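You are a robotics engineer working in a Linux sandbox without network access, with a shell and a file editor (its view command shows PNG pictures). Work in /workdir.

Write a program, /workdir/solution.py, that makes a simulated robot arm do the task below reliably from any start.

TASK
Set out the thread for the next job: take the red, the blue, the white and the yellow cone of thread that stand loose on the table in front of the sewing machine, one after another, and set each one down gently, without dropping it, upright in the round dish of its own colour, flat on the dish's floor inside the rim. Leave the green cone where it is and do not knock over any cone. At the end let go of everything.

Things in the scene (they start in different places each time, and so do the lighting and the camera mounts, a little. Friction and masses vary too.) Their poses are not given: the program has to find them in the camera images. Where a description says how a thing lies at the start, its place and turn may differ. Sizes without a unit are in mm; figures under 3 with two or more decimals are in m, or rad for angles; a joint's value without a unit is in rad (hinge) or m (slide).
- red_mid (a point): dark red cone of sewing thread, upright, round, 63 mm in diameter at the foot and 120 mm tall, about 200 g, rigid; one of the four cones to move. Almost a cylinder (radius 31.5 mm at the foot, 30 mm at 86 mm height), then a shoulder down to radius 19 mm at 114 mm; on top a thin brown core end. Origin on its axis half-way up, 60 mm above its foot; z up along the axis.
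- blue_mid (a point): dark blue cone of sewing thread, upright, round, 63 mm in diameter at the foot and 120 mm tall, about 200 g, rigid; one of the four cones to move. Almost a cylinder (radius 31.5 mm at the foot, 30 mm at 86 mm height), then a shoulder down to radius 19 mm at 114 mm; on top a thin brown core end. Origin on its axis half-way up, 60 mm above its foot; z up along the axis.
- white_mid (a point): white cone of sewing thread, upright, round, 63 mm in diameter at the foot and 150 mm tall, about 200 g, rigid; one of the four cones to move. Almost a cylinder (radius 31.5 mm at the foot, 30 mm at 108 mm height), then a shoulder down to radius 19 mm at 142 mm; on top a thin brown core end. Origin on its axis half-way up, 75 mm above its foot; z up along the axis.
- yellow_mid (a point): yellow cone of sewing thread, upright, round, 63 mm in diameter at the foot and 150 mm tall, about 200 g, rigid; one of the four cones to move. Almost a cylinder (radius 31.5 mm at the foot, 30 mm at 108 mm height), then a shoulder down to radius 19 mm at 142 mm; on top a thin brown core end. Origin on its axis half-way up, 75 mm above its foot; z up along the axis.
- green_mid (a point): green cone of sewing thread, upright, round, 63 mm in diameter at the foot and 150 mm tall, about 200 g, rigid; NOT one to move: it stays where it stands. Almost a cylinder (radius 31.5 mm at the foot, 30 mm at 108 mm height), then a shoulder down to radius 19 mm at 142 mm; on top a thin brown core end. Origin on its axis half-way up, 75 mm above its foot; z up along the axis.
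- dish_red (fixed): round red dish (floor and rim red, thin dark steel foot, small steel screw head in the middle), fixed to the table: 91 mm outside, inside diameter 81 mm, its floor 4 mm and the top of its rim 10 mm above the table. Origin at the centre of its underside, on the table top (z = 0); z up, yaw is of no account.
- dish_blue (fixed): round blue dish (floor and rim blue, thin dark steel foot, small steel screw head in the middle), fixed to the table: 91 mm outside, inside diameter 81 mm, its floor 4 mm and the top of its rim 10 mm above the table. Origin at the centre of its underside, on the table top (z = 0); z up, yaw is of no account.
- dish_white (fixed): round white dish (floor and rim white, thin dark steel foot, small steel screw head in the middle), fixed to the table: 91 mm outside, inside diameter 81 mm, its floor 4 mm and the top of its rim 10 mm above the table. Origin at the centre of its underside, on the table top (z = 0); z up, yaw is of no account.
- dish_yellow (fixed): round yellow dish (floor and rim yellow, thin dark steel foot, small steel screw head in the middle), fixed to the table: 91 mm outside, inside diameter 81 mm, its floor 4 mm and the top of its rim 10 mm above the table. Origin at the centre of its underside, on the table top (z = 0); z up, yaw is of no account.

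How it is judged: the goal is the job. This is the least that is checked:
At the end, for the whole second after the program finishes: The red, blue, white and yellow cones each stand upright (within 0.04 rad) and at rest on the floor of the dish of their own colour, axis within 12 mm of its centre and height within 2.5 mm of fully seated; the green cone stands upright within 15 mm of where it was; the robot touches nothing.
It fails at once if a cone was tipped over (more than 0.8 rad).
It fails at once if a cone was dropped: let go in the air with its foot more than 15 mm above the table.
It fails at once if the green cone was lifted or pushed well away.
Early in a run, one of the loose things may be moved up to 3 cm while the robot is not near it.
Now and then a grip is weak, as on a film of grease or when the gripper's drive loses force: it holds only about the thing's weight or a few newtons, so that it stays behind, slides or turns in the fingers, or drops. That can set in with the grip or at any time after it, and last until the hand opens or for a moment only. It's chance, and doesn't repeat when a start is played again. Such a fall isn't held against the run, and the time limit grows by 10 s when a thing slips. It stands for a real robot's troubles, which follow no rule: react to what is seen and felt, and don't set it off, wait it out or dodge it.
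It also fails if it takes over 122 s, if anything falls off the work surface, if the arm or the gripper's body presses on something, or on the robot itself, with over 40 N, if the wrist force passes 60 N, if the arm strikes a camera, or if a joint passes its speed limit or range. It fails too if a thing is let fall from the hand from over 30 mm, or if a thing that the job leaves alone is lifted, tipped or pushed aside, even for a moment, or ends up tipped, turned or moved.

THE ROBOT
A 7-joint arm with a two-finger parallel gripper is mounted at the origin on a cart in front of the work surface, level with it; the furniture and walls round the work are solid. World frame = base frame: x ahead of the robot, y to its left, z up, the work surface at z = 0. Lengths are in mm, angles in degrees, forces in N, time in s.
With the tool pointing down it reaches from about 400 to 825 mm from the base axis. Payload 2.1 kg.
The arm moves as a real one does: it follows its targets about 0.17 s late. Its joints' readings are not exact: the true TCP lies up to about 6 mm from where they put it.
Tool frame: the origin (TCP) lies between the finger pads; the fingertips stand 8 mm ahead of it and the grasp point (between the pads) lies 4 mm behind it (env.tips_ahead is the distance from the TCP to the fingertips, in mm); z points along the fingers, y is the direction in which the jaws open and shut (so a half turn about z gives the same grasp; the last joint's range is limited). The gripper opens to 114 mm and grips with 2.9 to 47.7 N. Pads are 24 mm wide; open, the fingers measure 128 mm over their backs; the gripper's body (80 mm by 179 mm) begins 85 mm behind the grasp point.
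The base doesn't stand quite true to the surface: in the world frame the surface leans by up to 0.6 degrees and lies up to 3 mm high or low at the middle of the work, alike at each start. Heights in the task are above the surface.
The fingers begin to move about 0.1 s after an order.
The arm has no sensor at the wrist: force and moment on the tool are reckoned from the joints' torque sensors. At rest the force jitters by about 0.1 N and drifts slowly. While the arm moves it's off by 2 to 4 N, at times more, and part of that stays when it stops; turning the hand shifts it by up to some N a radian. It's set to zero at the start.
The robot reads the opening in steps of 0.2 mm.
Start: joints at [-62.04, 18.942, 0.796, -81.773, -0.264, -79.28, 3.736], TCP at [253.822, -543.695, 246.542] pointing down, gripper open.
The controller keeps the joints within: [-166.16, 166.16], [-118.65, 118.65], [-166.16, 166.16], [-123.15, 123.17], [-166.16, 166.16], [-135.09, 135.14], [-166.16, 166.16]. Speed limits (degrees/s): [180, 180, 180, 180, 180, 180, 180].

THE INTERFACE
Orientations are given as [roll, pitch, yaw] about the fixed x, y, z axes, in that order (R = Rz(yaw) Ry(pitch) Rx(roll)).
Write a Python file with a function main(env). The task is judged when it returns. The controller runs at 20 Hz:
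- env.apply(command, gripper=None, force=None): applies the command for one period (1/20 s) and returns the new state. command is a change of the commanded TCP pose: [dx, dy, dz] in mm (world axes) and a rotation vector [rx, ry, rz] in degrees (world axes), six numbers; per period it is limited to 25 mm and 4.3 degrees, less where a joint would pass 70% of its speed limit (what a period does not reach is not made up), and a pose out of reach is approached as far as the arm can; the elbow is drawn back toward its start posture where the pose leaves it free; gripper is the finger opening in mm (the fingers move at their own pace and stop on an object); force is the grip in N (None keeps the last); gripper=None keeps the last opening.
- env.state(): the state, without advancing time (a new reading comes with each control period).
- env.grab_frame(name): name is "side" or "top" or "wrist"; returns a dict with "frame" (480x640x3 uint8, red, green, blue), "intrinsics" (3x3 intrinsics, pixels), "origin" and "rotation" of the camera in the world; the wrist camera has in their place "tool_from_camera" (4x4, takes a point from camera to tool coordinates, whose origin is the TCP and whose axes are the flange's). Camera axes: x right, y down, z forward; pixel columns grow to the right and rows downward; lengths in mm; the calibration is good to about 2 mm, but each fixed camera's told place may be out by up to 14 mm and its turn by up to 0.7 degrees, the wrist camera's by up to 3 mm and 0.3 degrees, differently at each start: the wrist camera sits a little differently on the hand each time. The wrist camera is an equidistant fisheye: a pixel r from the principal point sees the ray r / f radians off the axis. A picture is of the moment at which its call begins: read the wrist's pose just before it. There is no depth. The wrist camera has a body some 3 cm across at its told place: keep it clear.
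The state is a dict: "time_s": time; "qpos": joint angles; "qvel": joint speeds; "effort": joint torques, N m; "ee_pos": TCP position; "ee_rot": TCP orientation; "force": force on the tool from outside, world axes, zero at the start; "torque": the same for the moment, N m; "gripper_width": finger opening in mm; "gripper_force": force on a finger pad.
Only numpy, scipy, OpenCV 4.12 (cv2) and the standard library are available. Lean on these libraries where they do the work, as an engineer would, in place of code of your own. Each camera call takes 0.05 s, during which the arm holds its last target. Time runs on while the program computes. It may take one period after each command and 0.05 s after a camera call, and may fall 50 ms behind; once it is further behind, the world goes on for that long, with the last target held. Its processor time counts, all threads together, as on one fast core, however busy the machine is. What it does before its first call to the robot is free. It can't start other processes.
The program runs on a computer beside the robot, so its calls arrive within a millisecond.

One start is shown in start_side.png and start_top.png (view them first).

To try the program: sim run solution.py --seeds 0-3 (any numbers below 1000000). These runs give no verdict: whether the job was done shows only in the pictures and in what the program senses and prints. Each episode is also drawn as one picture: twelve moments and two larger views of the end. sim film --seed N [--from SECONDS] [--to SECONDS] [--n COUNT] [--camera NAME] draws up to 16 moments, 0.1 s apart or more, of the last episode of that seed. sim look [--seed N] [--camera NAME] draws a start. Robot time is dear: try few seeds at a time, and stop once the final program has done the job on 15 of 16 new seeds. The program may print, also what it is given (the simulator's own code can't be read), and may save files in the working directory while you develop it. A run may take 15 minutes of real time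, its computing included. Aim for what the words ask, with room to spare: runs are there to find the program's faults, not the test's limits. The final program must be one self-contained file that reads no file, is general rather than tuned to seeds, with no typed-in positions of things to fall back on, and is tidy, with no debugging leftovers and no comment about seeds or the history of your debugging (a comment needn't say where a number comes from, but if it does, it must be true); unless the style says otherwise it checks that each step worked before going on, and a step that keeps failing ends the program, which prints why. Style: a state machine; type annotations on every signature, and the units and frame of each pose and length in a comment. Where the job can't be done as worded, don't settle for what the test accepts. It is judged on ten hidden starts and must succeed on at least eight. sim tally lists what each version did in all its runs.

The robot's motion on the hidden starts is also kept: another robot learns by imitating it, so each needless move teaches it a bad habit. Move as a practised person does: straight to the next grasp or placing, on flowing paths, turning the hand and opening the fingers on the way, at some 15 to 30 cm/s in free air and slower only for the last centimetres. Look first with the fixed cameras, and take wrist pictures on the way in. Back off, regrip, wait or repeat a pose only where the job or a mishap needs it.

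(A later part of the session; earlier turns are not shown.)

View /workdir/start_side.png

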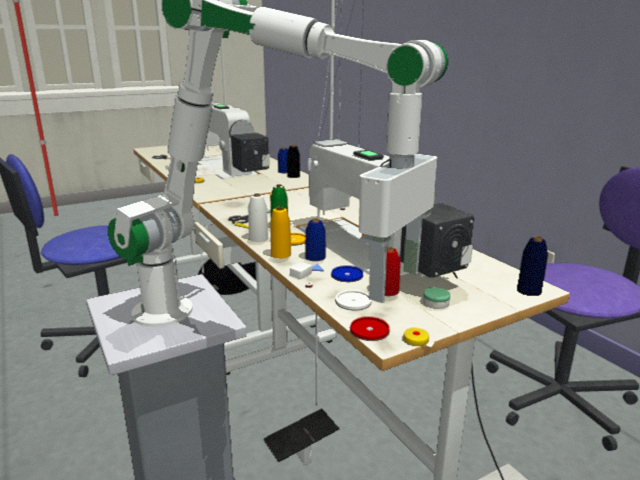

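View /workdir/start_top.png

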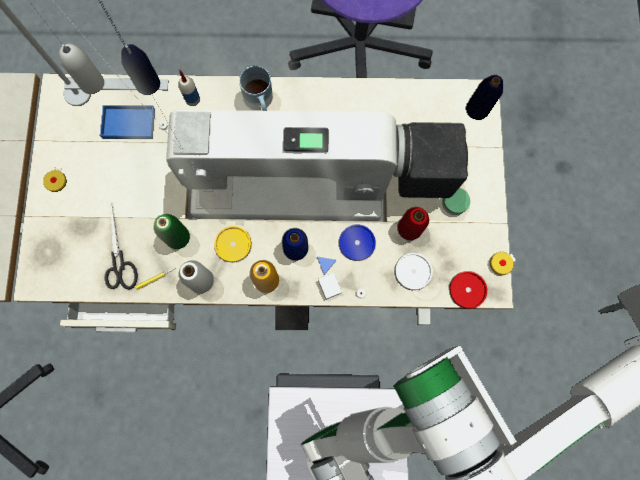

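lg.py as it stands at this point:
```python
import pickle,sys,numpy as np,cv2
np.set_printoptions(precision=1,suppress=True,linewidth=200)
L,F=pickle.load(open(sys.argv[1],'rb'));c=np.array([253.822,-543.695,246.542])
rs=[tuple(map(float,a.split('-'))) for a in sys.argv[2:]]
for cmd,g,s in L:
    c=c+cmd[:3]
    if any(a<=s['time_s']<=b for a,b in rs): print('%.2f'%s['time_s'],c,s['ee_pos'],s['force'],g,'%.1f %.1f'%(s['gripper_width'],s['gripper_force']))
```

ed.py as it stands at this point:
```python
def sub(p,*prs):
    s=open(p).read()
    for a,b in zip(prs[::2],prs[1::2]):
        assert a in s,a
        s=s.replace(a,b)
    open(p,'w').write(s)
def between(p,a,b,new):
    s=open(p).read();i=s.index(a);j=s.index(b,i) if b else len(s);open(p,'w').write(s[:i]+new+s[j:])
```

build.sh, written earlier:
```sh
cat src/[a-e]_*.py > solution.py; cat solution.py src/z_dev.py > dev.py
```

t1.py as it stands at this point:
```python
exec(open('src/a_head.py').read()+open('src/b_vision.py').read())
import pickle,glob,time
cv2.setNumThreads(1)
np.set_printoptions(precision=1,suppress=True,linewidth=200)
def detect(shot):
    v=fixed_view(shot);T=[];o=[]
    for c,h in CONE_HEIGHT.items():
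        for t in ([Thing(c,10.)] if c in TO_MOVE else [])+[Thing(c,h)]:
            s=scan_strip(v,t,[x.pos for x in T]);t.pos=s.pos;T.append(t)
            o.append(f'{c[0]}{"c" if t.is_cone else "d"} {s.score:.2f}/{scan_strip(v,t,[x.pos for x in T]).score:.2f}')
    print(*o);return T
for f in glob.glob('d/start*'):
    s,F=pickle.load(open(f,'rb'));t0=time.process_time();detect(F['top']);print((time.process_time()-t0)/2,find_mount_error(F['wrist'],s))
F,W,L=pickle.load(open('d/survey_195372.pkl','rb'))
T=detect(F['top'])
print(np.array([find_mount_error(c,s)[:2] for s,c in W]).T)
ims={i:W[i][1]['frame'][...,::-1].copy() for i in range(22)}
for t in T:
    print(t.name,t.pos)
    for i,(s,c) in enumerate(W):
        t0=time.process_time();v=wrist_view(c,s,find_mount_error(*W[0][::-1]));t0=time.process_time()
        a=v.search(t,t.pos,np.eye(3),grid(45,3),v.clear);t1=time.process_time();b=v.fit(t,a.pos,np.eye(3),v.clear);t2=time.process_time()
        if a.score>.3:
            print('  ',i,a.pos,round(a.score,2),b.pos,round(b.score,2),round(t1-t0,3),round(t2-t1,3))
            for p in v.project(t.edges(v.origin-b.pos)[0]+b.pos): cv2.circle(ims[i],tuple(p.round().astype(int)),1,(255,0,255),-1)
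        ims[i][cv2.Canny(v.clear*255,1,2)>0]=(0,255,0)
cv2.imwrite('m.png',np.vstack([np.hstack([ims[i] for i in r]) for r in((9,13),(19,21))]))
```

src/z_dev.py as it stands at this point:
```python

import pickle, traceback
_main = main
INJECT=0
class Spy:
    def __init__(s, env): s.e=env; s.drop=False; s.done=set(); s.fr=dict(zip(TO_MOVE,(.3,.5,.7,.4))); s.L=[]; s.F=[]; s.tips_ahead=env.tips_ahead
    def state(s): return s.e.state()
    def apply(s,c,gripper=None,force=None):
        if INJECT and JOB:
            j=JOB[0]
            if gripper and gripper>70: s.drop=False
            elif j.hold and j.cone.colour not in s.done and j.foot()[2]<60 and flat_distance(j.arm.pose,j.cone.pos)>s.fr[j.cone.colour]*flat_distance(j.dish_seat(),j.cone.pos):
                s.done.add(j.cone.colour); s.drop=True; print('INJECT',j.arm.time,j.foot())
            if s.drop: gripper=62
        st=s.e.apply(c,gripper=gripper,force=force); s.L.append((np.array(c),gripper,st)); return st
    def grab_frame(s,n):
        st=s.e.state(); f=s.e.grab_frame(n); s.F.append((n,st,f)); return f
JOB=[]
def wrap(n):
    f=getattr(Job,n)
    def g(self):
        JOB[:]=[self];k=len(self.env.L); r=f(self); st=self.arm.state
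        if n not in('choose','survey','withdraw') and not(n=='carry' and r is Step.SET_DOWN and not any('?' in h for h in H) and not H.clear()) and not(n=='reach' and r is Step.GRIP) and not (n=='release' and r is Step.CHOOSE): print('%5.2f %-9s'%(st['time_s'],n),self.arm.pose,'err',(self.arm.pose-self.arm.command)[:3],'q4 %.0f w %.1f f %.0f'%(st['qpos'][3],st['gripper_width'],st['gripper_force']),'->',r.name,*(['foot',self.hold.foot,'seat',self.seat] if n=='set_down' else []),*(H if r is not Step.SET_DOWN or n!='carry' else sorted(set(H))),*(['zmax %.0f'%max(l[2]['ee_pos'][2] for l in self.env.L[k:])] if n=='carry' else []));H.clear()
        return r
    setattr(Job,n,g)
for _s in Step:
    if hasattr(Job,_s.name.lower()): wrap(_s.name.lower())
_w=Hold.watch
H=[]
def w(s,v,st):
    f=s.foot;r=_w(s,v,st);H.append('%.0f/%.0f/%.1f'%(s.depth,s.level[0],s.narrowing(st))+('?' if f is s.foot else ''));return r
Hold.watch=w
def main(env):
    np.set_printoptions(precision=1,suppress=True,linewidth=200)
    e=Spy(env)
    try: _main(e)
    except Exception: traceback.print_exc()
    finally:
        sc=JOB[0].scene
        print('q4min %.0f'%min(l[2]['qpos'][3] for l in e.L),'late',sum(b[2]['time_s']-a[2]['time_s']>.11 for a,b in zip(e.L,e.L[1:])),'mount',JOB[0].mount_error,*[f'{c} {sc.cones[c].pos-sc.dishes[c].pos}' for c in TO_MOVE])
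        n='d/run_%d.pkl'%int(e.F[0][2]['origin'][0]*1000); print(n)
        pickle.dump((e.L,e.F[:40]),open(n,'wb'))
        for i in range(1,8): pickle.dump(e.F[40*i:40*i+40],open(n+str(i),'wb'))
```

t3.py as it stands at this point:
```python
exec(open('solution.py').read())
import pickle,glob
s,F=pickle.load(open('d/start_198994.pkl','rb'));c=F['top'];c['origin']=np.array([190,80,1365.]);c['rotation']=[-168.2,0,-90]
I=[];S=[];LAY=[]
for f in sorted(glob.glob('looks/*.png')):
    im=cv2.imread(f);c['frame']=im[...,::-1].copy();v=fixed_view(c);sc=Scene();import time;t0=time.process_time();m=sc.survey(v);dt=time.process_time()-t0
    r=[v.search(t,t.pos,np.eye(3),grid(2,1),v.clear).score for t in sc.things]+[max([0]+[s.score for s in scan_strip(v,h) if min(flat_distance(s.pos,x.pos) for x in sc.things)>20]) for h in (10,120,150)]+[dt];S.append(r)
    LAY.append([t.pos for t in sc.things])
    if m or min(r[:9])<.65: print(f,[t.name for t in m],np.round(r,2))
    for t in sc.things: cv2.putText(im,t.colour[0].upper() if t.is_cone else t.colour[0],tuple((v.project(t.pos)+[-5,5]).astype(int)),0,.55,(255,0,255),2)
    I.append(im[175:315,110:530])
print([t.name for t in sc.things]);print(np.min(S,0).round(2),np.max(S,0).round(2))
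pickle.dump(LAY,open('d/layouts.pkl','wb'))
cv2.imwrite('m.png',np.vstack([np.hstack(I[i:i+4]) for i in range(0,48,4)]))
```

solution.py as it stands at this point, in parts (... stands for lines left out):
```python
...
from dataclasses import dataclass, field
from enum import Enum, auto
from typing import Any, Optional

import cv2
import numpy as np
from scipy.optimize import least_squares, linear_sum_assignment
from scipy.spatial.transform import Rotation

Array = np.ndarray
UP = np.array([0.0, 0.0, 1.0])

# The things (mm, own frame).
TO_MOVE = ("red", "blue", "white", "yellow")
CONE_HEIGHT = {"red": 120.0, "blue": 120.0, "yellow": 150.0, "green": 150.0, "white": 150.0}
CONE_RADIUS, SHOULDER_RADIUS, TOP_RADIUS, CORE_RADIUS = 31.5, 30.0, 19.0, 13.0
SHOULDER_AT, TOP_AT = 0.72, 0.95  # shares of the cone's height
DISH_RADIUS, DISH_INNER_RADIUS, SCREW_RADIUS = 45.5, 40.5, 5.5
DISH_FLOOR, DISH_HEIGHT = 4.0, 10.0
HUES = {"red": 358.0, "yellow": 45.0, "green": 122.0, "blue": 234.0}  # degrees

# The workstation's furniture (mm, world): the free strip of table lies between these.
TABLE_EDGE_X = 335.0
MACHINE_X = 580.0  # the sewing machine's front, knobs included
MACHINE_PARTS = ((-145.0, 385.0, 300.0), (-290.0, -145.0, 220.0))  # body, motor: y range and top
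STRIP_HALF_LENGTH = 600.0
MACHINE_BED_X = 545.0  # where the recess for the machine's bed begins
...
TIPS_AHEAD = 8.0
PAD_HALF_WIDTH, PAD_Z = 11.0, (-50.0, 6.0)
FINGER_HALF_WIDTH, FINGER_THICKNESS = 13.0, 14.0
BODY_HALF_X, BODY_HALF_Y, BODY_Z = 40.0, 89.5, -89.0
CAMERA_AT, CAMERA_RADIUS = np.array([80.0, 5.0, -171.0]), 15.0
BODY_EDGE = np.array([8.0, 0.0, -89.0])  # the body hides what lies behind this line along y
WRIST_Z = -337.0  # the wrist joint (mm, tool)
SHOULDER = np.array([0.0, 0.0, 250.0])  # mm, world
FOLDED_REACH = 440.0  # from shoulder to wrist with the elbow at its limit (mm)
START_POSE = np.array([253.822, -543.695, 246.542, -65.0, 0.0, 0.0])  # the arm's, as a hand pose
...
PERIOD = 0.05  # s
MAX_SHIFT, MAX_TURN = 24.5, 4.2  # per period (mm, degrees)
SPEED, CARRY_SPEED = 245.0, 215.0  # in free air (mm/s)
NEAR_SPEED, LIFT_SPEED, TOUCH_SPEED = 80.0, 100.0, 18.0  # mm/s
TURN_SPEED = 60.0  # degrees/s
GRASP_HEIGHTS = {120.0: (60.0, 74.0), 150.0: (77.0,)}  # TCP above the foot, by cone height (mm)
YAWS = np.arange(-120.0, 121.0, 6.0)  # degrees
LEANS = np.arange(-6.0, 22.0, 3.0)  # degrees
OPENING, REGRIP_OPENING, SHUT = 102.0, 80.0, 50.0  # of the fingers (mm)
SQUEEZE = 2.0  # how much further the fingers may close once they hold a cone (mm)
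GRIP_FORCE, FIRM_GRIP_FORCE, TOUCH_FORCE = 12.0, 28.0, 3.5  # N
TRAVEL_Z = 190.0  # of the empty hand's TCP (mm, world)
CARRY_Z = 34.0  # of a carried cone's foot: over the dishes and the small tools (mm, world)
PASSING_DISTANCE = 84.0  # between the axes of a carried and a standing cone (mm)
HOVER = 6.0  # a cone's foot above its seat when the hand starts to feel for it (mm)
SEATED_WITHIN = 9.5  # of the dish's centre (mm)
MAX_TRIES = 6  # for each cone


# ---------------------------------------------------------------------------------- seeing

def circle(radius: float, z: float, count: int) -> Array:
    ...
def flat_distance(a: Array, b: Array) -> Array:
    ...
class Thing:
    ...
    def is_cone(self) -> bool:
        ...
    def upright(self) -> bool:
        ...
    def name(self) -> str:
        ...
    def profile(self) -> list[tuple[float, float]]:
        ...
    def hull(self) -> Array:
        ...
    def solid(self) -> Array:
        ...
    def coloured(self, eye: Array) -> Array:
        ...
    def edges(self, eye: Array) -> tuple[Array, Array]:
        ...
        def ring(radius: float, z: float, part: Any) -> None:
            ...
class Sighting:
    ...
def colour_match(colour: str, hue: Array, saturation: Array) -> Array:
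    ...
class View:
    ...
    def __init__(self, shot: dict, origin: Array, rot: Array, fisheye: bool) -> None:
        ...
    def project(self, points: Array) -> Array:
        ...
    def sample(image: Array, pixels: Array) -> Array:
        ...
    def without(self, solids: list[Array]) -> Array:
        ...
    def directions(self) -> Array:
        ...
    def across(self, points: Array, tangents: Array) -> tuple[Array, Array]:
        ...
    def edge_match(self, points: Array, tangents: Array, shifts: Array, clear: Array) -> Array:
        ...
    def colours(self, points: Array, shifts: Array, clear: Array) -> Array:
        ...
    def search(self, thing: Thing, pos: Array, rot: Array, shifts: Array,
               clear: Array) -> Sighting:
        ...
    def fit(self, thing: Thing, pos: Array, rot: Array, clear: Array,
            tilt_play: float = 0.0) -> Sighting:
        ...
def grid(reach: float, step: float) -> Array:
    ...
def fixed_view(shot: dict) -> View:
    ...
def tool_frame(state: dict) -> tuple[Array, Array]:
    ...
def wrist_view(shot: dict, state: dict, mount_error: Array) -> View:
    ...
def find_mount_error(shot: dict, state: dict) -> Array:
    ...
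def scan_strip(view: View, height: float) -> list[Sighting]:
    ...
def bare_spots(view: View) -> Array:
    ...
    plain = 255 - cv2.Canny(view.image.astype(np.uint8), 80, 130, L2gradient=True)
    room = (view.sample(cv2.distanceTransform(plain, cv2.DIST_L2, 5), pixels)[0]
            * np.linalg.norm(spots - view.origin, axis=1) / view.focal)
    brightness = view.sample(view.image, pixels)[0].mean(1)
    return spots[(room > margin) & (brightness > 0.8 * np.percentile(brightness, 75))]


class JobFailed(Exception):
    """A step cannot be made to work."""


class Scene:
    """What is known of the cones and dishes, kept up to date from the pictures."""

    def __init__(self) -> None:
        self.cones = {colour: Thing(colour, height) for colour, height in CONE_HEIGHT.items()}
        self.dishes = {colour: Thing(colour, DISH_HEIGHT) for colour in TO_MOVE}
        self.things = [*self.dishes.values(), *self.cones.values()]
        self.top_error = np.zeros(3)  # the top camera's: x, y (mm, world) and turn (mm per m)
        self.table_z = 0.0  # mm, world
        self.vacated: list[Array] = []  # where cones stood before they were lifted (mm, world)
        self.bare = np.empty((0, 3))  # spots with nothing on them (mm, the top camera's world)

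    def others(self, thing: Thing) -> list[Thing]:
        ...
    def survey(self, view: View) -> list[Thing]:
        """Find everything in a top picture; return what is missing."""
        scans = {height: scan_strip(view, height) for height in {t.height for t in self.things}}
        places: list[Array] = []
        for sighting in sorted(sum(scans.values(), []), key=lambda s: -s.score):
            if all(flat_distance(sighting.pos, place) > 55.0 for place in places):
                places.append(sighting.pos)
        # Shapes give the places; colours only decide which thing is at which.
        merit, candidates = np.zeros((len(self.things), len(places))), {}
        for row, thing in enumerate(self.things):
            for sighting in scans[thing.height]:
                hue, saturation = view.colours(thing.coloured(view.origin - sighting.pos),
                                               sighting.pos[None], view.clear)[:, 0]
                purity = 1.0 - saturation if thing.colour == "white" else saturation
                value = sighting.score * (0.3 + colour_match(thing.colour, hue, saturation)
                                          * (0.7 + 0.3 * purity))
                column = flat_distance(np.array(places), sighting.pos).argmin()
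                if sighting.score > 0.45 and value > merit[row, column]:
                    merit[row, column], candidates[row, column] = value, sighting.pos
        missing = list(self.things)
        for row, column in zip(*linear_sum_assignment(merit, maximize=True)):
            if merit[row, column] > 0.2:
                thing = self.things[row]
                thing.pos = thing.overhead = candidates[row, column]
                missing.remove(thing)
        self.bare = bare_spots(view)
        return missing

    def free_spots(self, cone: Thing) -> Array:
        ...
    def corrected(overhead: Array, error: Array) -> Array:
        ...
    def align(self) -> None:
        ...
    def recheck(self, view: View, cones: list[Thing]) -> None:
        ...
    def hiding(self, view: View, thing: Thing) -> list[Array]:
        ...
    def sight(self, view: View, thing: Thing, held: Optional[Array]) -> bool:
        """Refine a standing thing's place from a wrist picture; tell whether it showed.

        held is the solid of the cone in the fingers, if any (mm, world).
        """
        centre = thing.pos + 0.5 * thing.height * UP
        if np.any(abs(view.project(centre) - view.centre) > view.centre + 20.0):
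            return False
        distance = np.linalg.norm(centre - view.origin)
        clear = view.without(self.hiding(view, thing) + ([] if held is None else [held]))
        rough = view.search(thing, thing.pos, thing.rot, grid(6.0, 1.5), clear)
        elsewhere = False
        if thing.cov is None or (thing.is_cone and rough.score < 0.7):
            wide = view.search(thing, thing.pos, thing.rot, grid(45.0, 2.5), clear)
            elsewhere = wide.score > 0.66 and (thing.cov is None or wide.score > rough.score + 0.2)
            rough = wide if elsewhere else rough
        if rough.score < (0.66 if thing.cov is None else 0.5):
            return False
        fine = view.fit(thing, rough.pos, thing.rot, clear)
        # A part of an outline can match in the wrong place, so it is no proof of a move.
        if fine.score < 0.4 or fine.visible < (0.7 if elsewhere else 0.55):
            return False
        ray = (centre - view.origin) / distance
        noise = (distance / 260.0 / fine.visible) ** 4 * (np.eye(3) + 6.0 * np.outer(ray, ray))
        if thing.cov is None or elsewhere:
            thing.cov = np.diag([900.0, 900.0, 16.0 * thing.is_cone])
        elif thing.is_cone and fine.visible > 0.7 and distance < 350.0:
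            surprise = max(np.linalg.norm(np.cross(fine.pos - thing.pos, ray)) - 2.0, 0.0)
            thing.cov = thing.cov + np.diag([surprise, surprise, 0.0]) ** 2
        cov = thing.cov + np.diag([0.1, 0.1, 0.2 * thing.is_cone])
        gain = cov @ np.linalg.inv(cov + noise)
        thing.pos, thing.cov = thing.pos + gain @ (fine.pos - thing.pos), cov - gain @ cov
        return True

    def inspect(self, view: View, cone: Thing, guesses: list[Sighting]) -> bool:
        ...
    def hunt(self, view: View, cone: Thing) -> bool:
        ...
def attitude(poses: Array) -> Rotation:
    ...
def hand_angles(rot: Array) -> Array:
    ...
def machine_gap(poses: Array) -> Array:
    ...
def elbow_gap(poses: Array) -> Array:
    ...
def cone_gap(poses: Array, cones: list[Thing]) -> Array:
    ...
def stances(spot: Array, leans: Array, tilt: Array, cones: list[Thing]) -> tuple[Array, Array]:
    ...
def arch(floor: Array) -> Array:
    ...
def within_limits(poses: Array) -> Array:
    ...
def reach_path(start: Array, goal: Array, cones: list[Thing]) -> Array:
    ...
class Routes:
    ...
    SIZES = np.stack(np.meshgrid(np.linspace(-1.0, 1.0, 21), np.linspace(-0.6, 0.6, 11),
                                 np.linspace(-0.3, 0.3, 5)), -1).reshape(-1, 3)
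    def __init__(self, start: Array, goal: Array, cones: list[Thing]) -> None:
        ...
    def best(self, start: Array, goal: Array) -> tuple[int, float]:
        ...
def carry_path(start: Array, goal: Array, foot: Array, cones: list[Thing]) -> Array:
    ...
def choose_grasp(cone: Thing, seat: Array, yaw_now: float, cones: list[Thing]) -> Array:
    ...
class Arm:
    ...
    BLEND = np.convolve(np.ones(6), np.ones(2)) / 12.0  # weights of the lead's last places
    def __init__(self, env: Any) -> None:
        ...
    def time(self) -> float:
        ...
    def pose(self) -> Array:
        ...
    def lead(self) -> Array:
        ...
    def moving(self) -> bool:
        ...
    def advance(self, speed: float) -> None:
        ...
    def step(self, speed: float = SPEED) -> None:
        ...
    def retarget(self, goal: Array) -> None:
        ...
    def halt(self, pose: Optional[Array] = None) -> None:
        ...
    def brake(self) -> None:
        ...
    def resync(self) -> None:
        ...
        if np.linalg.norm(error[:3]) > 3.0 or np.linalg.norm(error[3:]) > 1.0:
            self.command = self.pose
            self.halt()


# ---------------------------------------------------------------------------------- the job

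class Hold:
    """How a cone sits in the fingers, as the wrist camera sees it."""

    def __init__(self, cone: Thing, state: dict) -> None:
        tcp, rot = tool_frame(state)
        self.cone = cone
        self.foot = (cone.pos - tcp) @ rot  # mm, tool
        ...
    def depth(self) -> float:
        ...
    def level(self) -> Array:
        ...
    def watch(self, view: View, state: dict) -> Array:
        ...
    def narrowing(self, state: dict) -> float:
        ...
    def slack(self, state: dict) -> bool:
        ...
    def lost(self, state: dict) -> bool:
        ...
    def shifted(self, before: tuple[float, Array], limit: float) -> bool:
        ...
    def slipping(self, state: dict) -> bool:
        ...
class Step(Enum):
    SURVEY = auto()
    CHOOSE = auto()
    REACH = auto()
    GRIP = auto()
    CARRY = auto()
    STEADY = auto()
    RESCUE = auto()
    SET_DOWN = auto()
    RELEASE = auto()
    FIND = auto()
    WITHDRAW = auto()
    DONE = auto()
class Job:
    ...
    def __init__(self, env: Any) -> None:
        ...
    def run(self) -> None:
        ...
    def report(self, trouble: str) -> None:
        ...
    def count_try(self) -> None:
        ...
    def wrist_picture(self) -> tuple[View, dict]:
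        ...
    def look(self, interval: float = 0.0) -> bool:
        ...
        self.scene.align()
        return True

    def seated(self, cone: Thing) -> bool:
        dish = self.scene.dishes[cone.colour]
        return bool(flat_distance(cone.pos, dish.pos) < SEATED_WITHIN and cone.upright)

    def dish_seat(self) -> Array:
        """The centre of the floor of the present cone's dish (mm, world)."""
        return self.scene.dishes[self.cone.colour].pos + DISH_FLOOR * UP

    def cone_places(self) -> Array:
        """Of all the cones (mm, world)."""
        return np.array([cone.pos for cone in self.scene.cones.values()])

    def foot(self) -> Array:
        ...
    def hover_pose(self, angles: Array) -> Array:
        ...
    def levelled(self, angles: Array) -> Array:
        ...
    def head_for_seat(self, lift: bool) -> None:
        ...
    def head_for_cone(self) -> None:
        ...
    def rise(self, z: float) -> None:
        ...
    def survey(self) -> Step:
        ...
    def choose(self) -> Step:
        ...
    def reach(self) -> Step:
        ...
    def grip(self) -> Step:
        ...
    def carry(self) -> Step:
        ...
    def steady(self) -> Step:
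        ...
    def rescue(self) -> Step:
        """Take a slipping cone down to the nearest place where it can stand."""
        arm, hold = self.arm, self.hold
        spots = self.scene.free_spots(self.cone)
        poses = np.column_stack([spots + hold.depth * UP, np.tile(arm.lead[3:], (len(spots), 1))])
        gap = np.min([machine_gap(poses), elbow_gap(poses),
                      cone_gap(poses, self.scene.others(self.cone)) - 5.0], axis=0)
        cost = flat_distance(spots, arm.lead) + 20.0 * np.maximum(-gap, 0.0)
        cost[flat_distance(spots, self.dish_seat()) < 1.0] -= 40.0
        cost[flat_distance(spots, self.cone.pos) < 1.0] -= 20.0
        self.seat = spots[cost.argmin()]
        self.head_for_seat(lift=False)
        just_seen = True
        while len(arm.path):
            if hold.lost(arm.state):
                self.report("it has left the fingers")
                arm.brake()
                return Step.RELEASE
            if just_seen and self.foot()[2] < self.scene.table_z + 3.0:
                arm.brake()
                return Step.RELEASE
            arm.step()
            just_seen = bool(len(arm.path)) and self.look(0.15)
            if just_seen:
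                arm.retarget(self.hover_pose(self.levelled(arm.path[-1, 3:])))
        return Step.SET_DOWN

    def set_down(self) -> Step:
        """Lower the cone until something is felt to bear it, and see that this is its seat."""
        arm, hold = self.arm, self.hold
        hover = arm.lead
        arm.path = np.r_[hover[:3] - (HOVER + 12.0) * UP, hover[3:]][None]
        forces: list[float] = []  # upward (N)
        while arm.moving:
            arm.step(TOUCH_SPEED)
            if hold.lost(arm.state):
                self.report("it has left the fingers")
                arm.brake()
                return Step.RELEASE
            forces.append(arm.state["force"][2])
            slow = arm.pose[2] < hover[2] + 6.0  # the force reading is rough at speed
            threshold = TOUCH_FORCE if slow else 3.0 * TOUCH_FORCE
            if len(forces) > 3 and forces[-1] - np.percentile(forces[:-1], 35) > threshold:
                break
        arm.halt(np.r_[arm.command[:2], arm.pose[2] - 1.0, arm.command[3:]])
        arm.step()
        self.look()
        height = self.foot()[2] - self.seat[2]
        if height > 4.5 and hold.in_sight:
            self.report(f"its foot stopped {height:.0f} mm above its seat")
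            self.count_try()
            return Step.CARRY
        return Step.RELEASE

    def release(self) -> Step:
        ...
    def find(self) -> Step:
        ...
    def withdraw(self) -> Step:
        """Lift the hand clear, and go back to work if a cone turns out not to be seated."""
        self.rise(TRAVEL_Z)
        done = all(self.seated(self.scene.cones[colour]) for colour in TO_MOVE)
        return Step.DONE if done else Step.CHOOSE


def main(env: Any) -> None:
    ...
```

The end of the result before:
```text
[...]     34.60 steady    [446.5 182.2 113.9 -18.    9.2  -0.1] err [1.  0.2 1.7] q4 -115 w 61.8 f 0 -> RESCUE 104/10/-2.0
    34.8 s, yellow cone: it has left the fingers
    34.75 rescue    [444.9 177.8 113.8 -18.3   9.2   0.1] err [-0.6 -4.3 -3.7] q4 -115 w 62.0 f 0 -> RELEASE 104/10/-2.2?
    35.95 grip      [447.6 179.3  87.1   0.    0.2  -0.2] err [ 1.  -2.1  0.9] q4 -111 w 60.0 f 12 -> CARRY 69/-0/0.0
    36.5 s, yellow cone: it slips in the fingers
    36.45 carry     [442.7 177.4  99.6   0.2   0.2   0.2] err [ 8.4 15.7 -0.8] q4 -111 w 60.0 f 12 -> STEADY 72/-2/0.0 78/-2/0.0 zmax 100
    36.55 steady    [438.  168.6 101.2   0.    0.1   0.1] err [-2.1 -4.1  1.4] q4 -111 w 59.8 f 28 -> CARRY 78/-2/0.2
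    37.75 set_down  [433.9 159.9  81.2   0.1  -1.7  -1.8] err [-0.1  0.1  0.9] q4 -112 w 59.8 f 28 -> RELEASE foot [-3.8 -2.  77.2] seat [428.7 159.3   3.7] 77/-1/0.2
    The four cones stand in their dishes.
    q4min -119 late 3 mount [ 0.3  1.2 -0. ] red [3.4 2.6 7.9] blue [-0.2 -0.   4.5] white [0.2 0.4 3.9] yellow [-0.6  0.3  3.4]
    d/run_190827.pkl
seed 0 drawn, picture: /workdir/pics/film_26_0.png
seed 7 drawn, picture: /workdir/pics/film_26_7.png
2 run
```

```bash
cd /workdir; cat > t6.py <<'E'
exec(open('solution.py').read())
import pickle,glob,sys
n=sys.argv[1];L,F=pickle.load(open(n,'rb'));F=F+[x for p in sorted(glob.glob(n+'?')) for x in pickle.load(open(p,'rb'))]
me=find_mount_error(F[1][2],F[1][1]);I=[];c=np.array([480,49.6,4.])
for t in (3.3,3.8,4.2,11.2,12.45,12.7,13.5,23.9,24.2):
    n,s,f=min((x for x in F if x[0]=='wrist'),key=lambda x:abs(x[1]['time_s']-t));v=wrist_view(f,s,me)
    g=np.linspace(90,-90,450);X,Y=np.meshgrid(g,g,indexing='ij');im=v.sample(f['frame'][...,::-1].copy(),v.project(np.stack([X,Y,0*X],-1)+c))
    im=cv2.convertScaleAbs(im,alpha=1.2);cv2.circle(im,(225,225),79,(0,255,0));I.append(im)
    if t>12:
        T=Thing('red',120);a=v.search(T,c,np.eye(3),grid(12,1),v.clear);b=v.fit(T,a.pos,a.rot,v.clear,3);print(s['time_s'],b.pos.round(1),np.degrees(b.rot[:2,2]).round(1),b.score)
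cv2.imwrite('m.png',np.vstack([np.hstack(I[i:i+3]) for i in (0,3,6)]))
E
python3 t6.py d/run_190827.pkl;  python3 lg.py d/run_190827.pkl 12.1-12.8
```

View /workdir/m.png

```text
12.5083 [479.8  49.5   5.3] [ 1.9 -0.3] 0.975
12.7583 [479.7  50.    5.3] [1.7 1.3] 0.9529411764705882
13.5583 [479.6  49.8   5.7] [1.9 0.3] 0.9158878504672897
23.9 [480.2  50.3   5.4] [1.9 0.4] 0.9489795918367347
24.15 [479.8  50.2   5.3] [1.9 0.4] 1.0
12.11 [479.   51.2  67.1] [478.6  52.2  75. ] [-1.7  1.5 -1. ] 57.976 60.0 12.0
12.16 [479.   51.2  66.2] [478.7  51.9  72.1] [-1.8  1.6 -0.5] 57.976 60.0 12.0
12.21 [479.   51.2  65.4] [478.7  51.5  69.8] [-1.6  1.4 -1.1] 57.976 60.0 12.0
12.26 [479.   51.2  64.5] [478.8  51.2  68.2] [-1.   1.4 -1.1] 57.976 60.0 12.0
12.31 [479.   51.2  63.6] [478.9  51.   66.9] [-1.7  1.2 -1.1] 57.976 60.0 12.0
12.36 [479.   51.2  62.7] [479.   50.8  65.8] [-2.2  1.3 -0.7] 57.976 60.0 12.0
12.41 [479.   51.2  61.8] [479.4  50.6  65. ] [-2.8  1.7  1. ] 57.976 60.0 12.0
12.46 [479.   51.2  60.9] [480.1  50.4  64.6] [-2.9  1.1  3.2] 57.976 60.0 12.0
12.51 [479.   51.2  63.6] [480.8  50.3  64.2] [-2.6  0.9  4. ] 57.976 60.0 12.0
12.61 [479.   51.2  63.6] [481.   50.3  64.1] [-2.3  1.4  4.4] 102.0 60.0 12.0
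12.66 [479.   51.2  63.6] [480.9  50.3  64.1] [-2.2  1.6  4.3] 102.0 60.0 12.0
12.71 [479.   51.2  63.6] [479.3  50.9  63.4] [-2.6  1.5  1.1] 102.0 62.8 0.0
12.76 [479.   51.2  63.6] [478.4  51.3  62.9] [-2.2  2.5  1. ] 102.0 68.3 0.0
```

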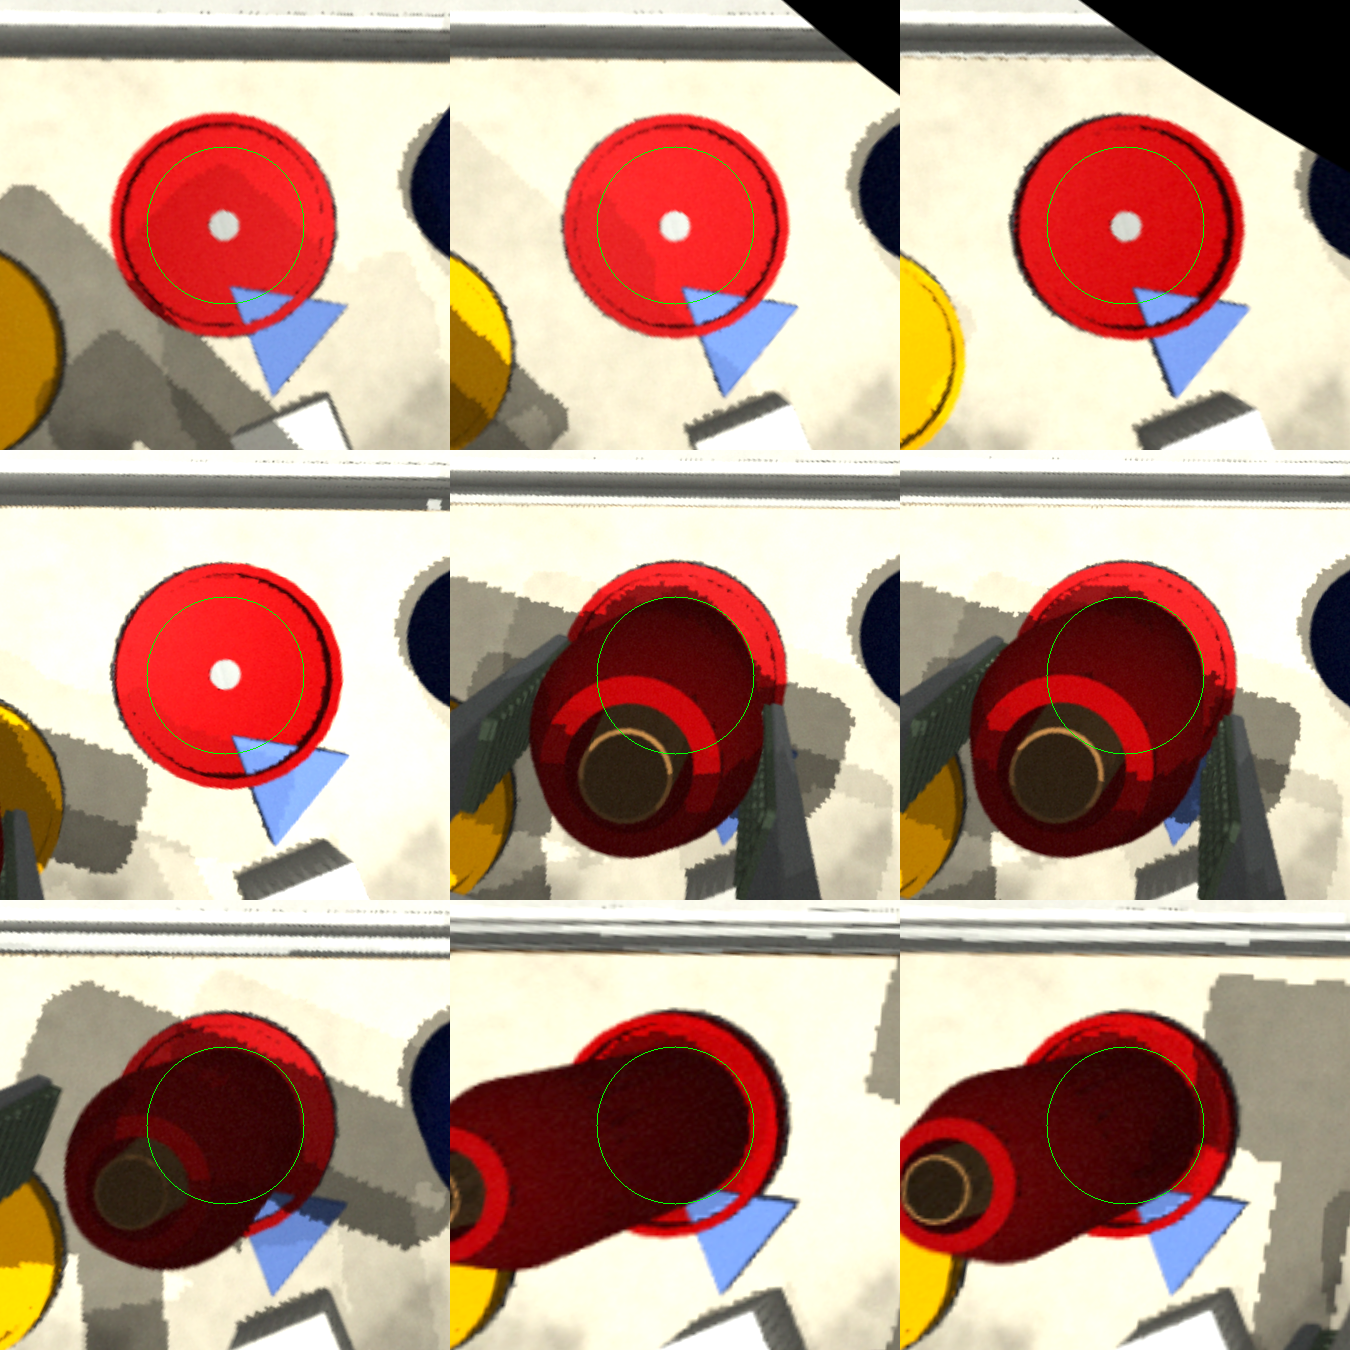

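```bash
cd /workdir; python3 - <<'E'
from ed import *
sub('src/a_head.py','SEATED_WITHIN = 9.5','SEATED_WITHIN = 11.5','DISH_FLOOR, DISH_HEIGHT = 4.0, 10.0\n','DISH_FLOOR, DISH_HEIGHT = 4.0, 10.0\nDISH_PLAY = DISH_INNER_RADIUS - CONE_RADIUS\n')
sub('src/c_scene.py','''class JobFailed(Exception):
    """A step cannot be made to work."""
''','''class DishFloor:
    """Evidence that something lying beside a dish, such as the chalk, juts onto its floor."""

    INSIDE = np.vstack([circle(r, DISH_FLOOR + 1.0, 120) for r in range(16, 38)])  # mm, own frame
    OUTSIDE = circle(DISH_RADIUS + 6.0, DISH_FLOOR + 1.0, 120)  # mm, own frame

    def __init__(self) -> None:
        self.votes = np.zeros(len(self.INSIDE))  # positive where something else shows

    def observe(self, view: View, pos: Array, clear: Array) -> None:
        """In a picture of the dish at pos (mm, world), seek a tint that runs in past the rim."""
        def tints(points: Array) -> tuple[Array, Array, Array]:
            pixels = view.project(points + pos)[None]
            rgb, seen = view.sample(view.image, pixels)[0] + 1.0, view.sample(clear, pixels)[0] > 0
            tint = rgb / rgb.sum(1, keepdims=True)
            usual = np.median(tint[seen] if seen.any() else tint, axis=0)
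            return tint, seen, seen & (np.linalg.norm(tint - usual, axis=1) > 0.07)

        (inner, seen, odd), (outer, _, odd_outside) = tints(self.INSIDE), tints(self.OUTSIDE)
        alike = cdist(inner, outer[odd_outside]) < 0.045
        near = cdist(self.INSIDE, self.OUTSIDE[odd_outside]) < 36.0
        sharpness = (view.focal / np.linalg.norm(pos - view.origin)) ** 2
        self.votes += sharpness * seen * np.where(odd & (alike & near).any(1), 2.0, -1.0)

    def dodge(self) -> Array:
        """The shift from the centre at which a cone's foot would miss it (mm, own frame)."""
        covered = self.INSIDE[self.votes > 0.0] * [1.0, 1.0, 0.0]
        if len(covered) < 3:
            return np.zeros(3)
        radii = np.linalg.norm(covered, axis=1)
        tip = covered[radii < radii.min() + 2.5].mean(0)
        return -tip / np.linalg.norm(tip) * max(CONE_RADIUS + 5.0 - radii.min(), 0.0)
'''.replace('dodge','sidestep'),
'        self.things =','        self.floors = {colour: DishFloor() for colour in TO_MOVE}\n        self.things =',
'                missing.remove(thing)\n','                missing.remove(thing)\n                if not thing.is_cone:\n                    self.floors[thing.colour].observe(view, thing.pos, view.clear)\n',
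'cov - gain @ cov\n','cov - gain @ cov\n        if not thing.is_cone and ray[2] < -0.8:\n            self.floors[thing.colour].observe(view, fine.pos, clear)\n')
sub('src/a_head.py','from scipy.spatial.t','from scipy.spatial.distance import cdist\nfrom scipy.spatial.t')
p='src/e_job.py'
sub(p,'class Hold:','class JobFailed(Exception):\n    """A step cannot be made to work."""\n\n\nclass Hold:',
'''    def dish_seat(self) -> Array:
        """The centre of the floor of the present cone's dish (mm, world)."""
        return self.scene.dishes[self.cone.colour].pos + DISH_FLOOR * UP
''','''    def dish_seat(self, off_centre: float = 0.5 * DISH_PLAY) -> Array:
        """Where the cone's foot goes in its dish (mm, world), at most off_centre (mm) aside."""
        shift = self.scene.floors[self.cone.colour].sidestep()
        shift *= off_centre / max(np.linalg.norm(shift), off_centre)
        return self.scene.dishes[self.cone.colour].pos + DISH_FLOOR * UP + shift
''','''        cost[flat_distance(spots, self.dish_seat()) < 1.0] -= 40.0
''','''        own_dish = flat_distance(spots, self.dish_seat()) < DISH_PLAY
        spots[own_dish] = self.dish_seat()
        cost[own_dish] -= 40.0
''','''        arm.path = np.r_[hover[:3] - (HOVER + 12.0) * UP, hover[3:]][None]
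''','''        # A seat close to the rim is reached sideways, once the foot is below the rim's top.
        aside = np.zeros(3)
        if flat_distance(self.seat, self.dish_seat()) < 1.0:
            aside = self.dish_seat(DISH_PLAY + 0.5) - self.seat
        moves = np.array([-2.0 * UP, aside - 2.7 * UP, aside - (HOVER + 12.0) * UP])
        arm.path = hover + np.pad(moves, ((0, 0), (0, 3)))
''','''            if just_seen and self.foot()[2] < self.scene.table_z + 3.0:
                arm.brake()
                return Step.RELEASE
''','''            height = self.foot()[2] - self.scene.table_z
            if just_seen and height < 3.0:
                arm.brake()
                return Step.RELEASE
            if just_seen and height < DISH_HEIGHT + 4.0 and flat_distance(self.foot(), self.seat) > 12:
                arm.brake()
                return Step.SET_DOWN
''','if height > 4.5 and hold.in_sight:','if height > 4.5 and hold.in_sight and not hold.has_slipped:',
'''        return Step.DONE if done else Step.CHOOSE
''','''        if not done:
            return Step.CHOOSE
        for colour, floor in self.scene.floors.items():
            if np.linalg.norm(floor.sidestep()) > DISH_PLAY + 3.0:
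                print(f"Something juts so far into the {colour} dish that the cone may rest on it.")
        return Step.DONE
''')
sub('src/z_dev.py',"        print('q4min","        print('side',[(c,f.sidestep()) for c,f in sc.floors.items() if f.sidestep().any()],'green',sc.cones['green'].pos)\n        print('q4min")
E
sh build.sh; cat > t7.py <<'E'
exec(open('solution.py').read())
import pickle,glob,time
for n in sorted(glob.glob('d/run_*.pkl')):
    try: L,F=pickle.load(open(n,'rb'))
    except Exception: continue
    sc=Scene();sc.survey(fixed_view(F[0][2]));a=[f.sidestep()[:2].round(1).tolist() for f in sc.floors.values() if f.sidestep().any()];me=find_mount_error(F[1][2],F[1][1])
    for k,s,f in F[1:]:
        if k!='wrist':break
        v=wrist_view(f,s,me)
        for t in sc.things: sc.sight(v,t,None)
        sc.align()
    print(n,a,[(c,f.sidestep().round(1)) for c,f in sc.floors.items() if f.sidestep().any()])
s,F=pickle.load(open('d/start_198994.pkl','rb'));c=F['top'];c['origin']=np.array([190,80,1365.]);c['rotation']=[-168.2,0,-90]
for n in sorted(glob.glob('looks/*.png')):
    c['frame']=cv2.imread(n)[...,::-1];sc=Scene();sc.survey(fixed_view(c))
    for k,f in sc.floors.items():
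        if f.sidestep().any(): print(n,k,f.sidestep().round(1))
E
python3 t7.py; sim run dev.py --seeds 7,125; sed -i 's/(3.3,3.8,4.2,11.2,12.45,12.7,13.5,23.9,24.2)/(3.8,10.4,12.1,17.6,17.9,18.1,18.4,18.7,19)/; s/t>12/t>10/' t6.py; python3 t6.py d/run_190827.pkl
```

```text
d/run_164980.pkl [] []
d/run_165152.pkl [] []
d/run_172175.pkl [] []
d/run_175372.pkl [] []
d/run_176391.pkl [] []
d/run_190827.pkl [[8.1, 2.7]] [('red', array([ 9.2,  2.3, -0. ]))]
d/run_195372.pkl [] []
d/run_197506.pkl [] []
d/run_198994.pkl [] []
d/run_201588.pkl [] []
d/run_204343.pkl [] []
d/run_204745.pkl [] []
seed 7: ran (28.09 s, 0.54 s of it while the program computed)
  peaks (forces smoothed over 0.04 s; joint_speed as a share of its limit): {'wrist_N': 8.72, 'joint_speed': 0.38}
  printed:
     5.93 grip      [494.7 406.8  58.5 -36.   -0.   -0.2] err [-1.1 -1.5 -1.1] q4 -92 w 59.4 f 12 -> CARRY 58/-0/0.0
     9.28 set_down  [488.4  50.9  62.3 -36.   -0.2  -0.2] err [-1.5 -1.1  1. ] q4 -111 w 59.4 f 12 -> RELEASE foot [-0.1  0.2 58.3] seat [484.6  50.8   3.5] 58/-0/0.0
    11.68 grip      [494.7 -55.7  60.1 -30.3   3.    0. ] err [0.2 0.2 0.3] q4 -112 w 60.0 f 12 -> CARRY 60/3/0.0
    13.48 set_down  [ 426.1 -133.1   63.7  -29.9    3.1    0. ] err [ 0.7 -0.4  0.9] q4 -118 w 60.0 f 12 -> RELEASE foot [-3.4  0.2 59.9] seat [ 425.4 -133.3    3.4] 60/3/0.0
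    16.23 grip      [ 504.  -304.3   76.9    0.    -0.     0. ] err [ 0.2 -0.  -0.1] q4 -95 w 59.2 f 12 -> CARRY 76/0/0.0
    20.88 set_down  [396.5 321.1  79.9  -0.2   0.1   0. ] err [ 1.4 -0.7  0.9] q4 -110 w 59.2 f 12 -> RELEASE foot [-0.   0.3 75.9] seat [396.7 321.1   3.1] 76/0/0.0
    23.43 grip      [508.7 260.6  76.3 -18.    9.1   0.1] err [0.4 0.4 0.4] q4 -105 w 59.8 f 12 -> CARRY 77/9/0.0
    25.53 set_down  [429.7 159.7  79.7 -18.    9.1   0. ] err [1.  0.1 0.9] q4 -120 w 59.8 f 12 -> RELEASE foot [-12.4   0.4  75.7] seat [428.6 159.1   3.6] 77/9/0.0
    The four cones stand in their dishes.
    side [('red', array([10.2,  2.3, -0. ]))] green [ 398.2 -320.9   -0.4]
    q4min -120 late 1 mount [ 0.3  1.2 -0. ] red [ 8.  -0.   4.4] blue [ 0.4 -0.4  4.6] white [-0.1 -0.1  4. ] yellow [0.9 0.3 3.3]
    d/run_190827.pkl
seed 125: ran (28.21 s, 0.51 s of it while the program computed)
  peaks (forces smoothed over 0.04 s; joint_speed as a share of its limit): {'wrist_N': 9.76, 'joint_speed': 0.27}
  printed:
     4.96 grip      [399.2 193.7  58.5 -12.1   2.9  -0.1] err [-1.1 -0.8 -0.5] q4 -122 w 59.8 f 12 -> CARRY 59/3/0.0
     7.01 set_down  [489.4  64.6  63.3  -6.    3.1  -0. ] err [ 1.2 -0.6  0.9] q4 -114 w 59.8 f 12 -> RELEASE foot [-2.9 -0.3 59.6] seat [488.8  65.5   2.8] 60/3/0.0
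    10.66 grip      [ 400.2 -324.    58.8    0.1    6.     0. ] err [ 0.1 -0.1 -0.1] q4 -109 w 59.4 f 12 -> CARRY 59/6/0.0
    15.11 set_down  [489.7 252.2  62.9  -0.    6.2  -0. ] err [ 1.5 -0.6  0.9] q4 -109 w 59.4 f 12 -> RELEASE foot [-5.6 -0.1 58.8] seat [489.  253.    2.7] 59/6/0.0
    17.91 grip      [541.3 439.4  76.6   0.    6.   -0. ] err [-0.1 -0.3 -0. ] q4 -84 w 60.2 f 12 -> CARRY 77/6/0.0
    20.26 set_down  [390.7 314.1  79.6  -0.    6.2   0. ] err [ 1.9 -0.4  0.9] q4 -113 w 60.2 f 12 -> RELEASE foot [-8.4 -0.2 76.1] seat [388.9 314.7   2.7] 77/6/0.0
    23.81 grip      [478.6 -58.5  75.4   0.   -0.   -0. ] err [ 0.2 -0.  -0.3] q4 -109 w 60.4 f 12 -> CARRY 76/0/0.0
    25.66 set_down  [ 402.  -139.8   78.9    0.     0.1   -0. ] err [ 0.5 -0.2  0.9] q4 -117 w 60.4 f 12 -> RELEASE foot [ 0.1 -0.4 75.9] seat [ 401.7 -139.3    2.5] 76/0/0.0
    The four cones stand in their dishes.
    side [] green [ 492.4 -275.    -1.6]
    q4min -123 late 1 mount [ 0.6 -1.2 -0. ] red [ 2.3 -0.1  5.3] blue [ 1.3 -1.   5.5] white [2.  0.  4.8] yellow [ 0.5 -0.3  3.9]
    d/run_196995.pkl
seed 7 drawn, picture: /workdir/pics/film_28_7.png
seed 125 drawn, picture: /workdir/pics/film_28_125.png
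2 run
10.3333 [488.5  51.2   4.6] [ 0.1 -0.3] 0.8823529411764706
12.1833 [492.   45.6   4. ] [0. 0.] 0.0
17.4833 [490.5  50.2   5.1] [-0.5  0.1] 0.9381443298969072
17.9833 [489.   50.8   4.5] [-0.  -0.2] 0.95
17.9833 [489.   50.8   4.5] [-0.  -0.2] 0.95
18.4833 [489.5  49.6   6.7] [-0.3  0.1] 0.8425925925925926
18.7333 [493.7  55.    9. ] [-2.4 -2.6] 0.6851851851851852
18.9833 [493.3  53.3   9.2] [-2.6 -1.3] 0.8796296296296297
```

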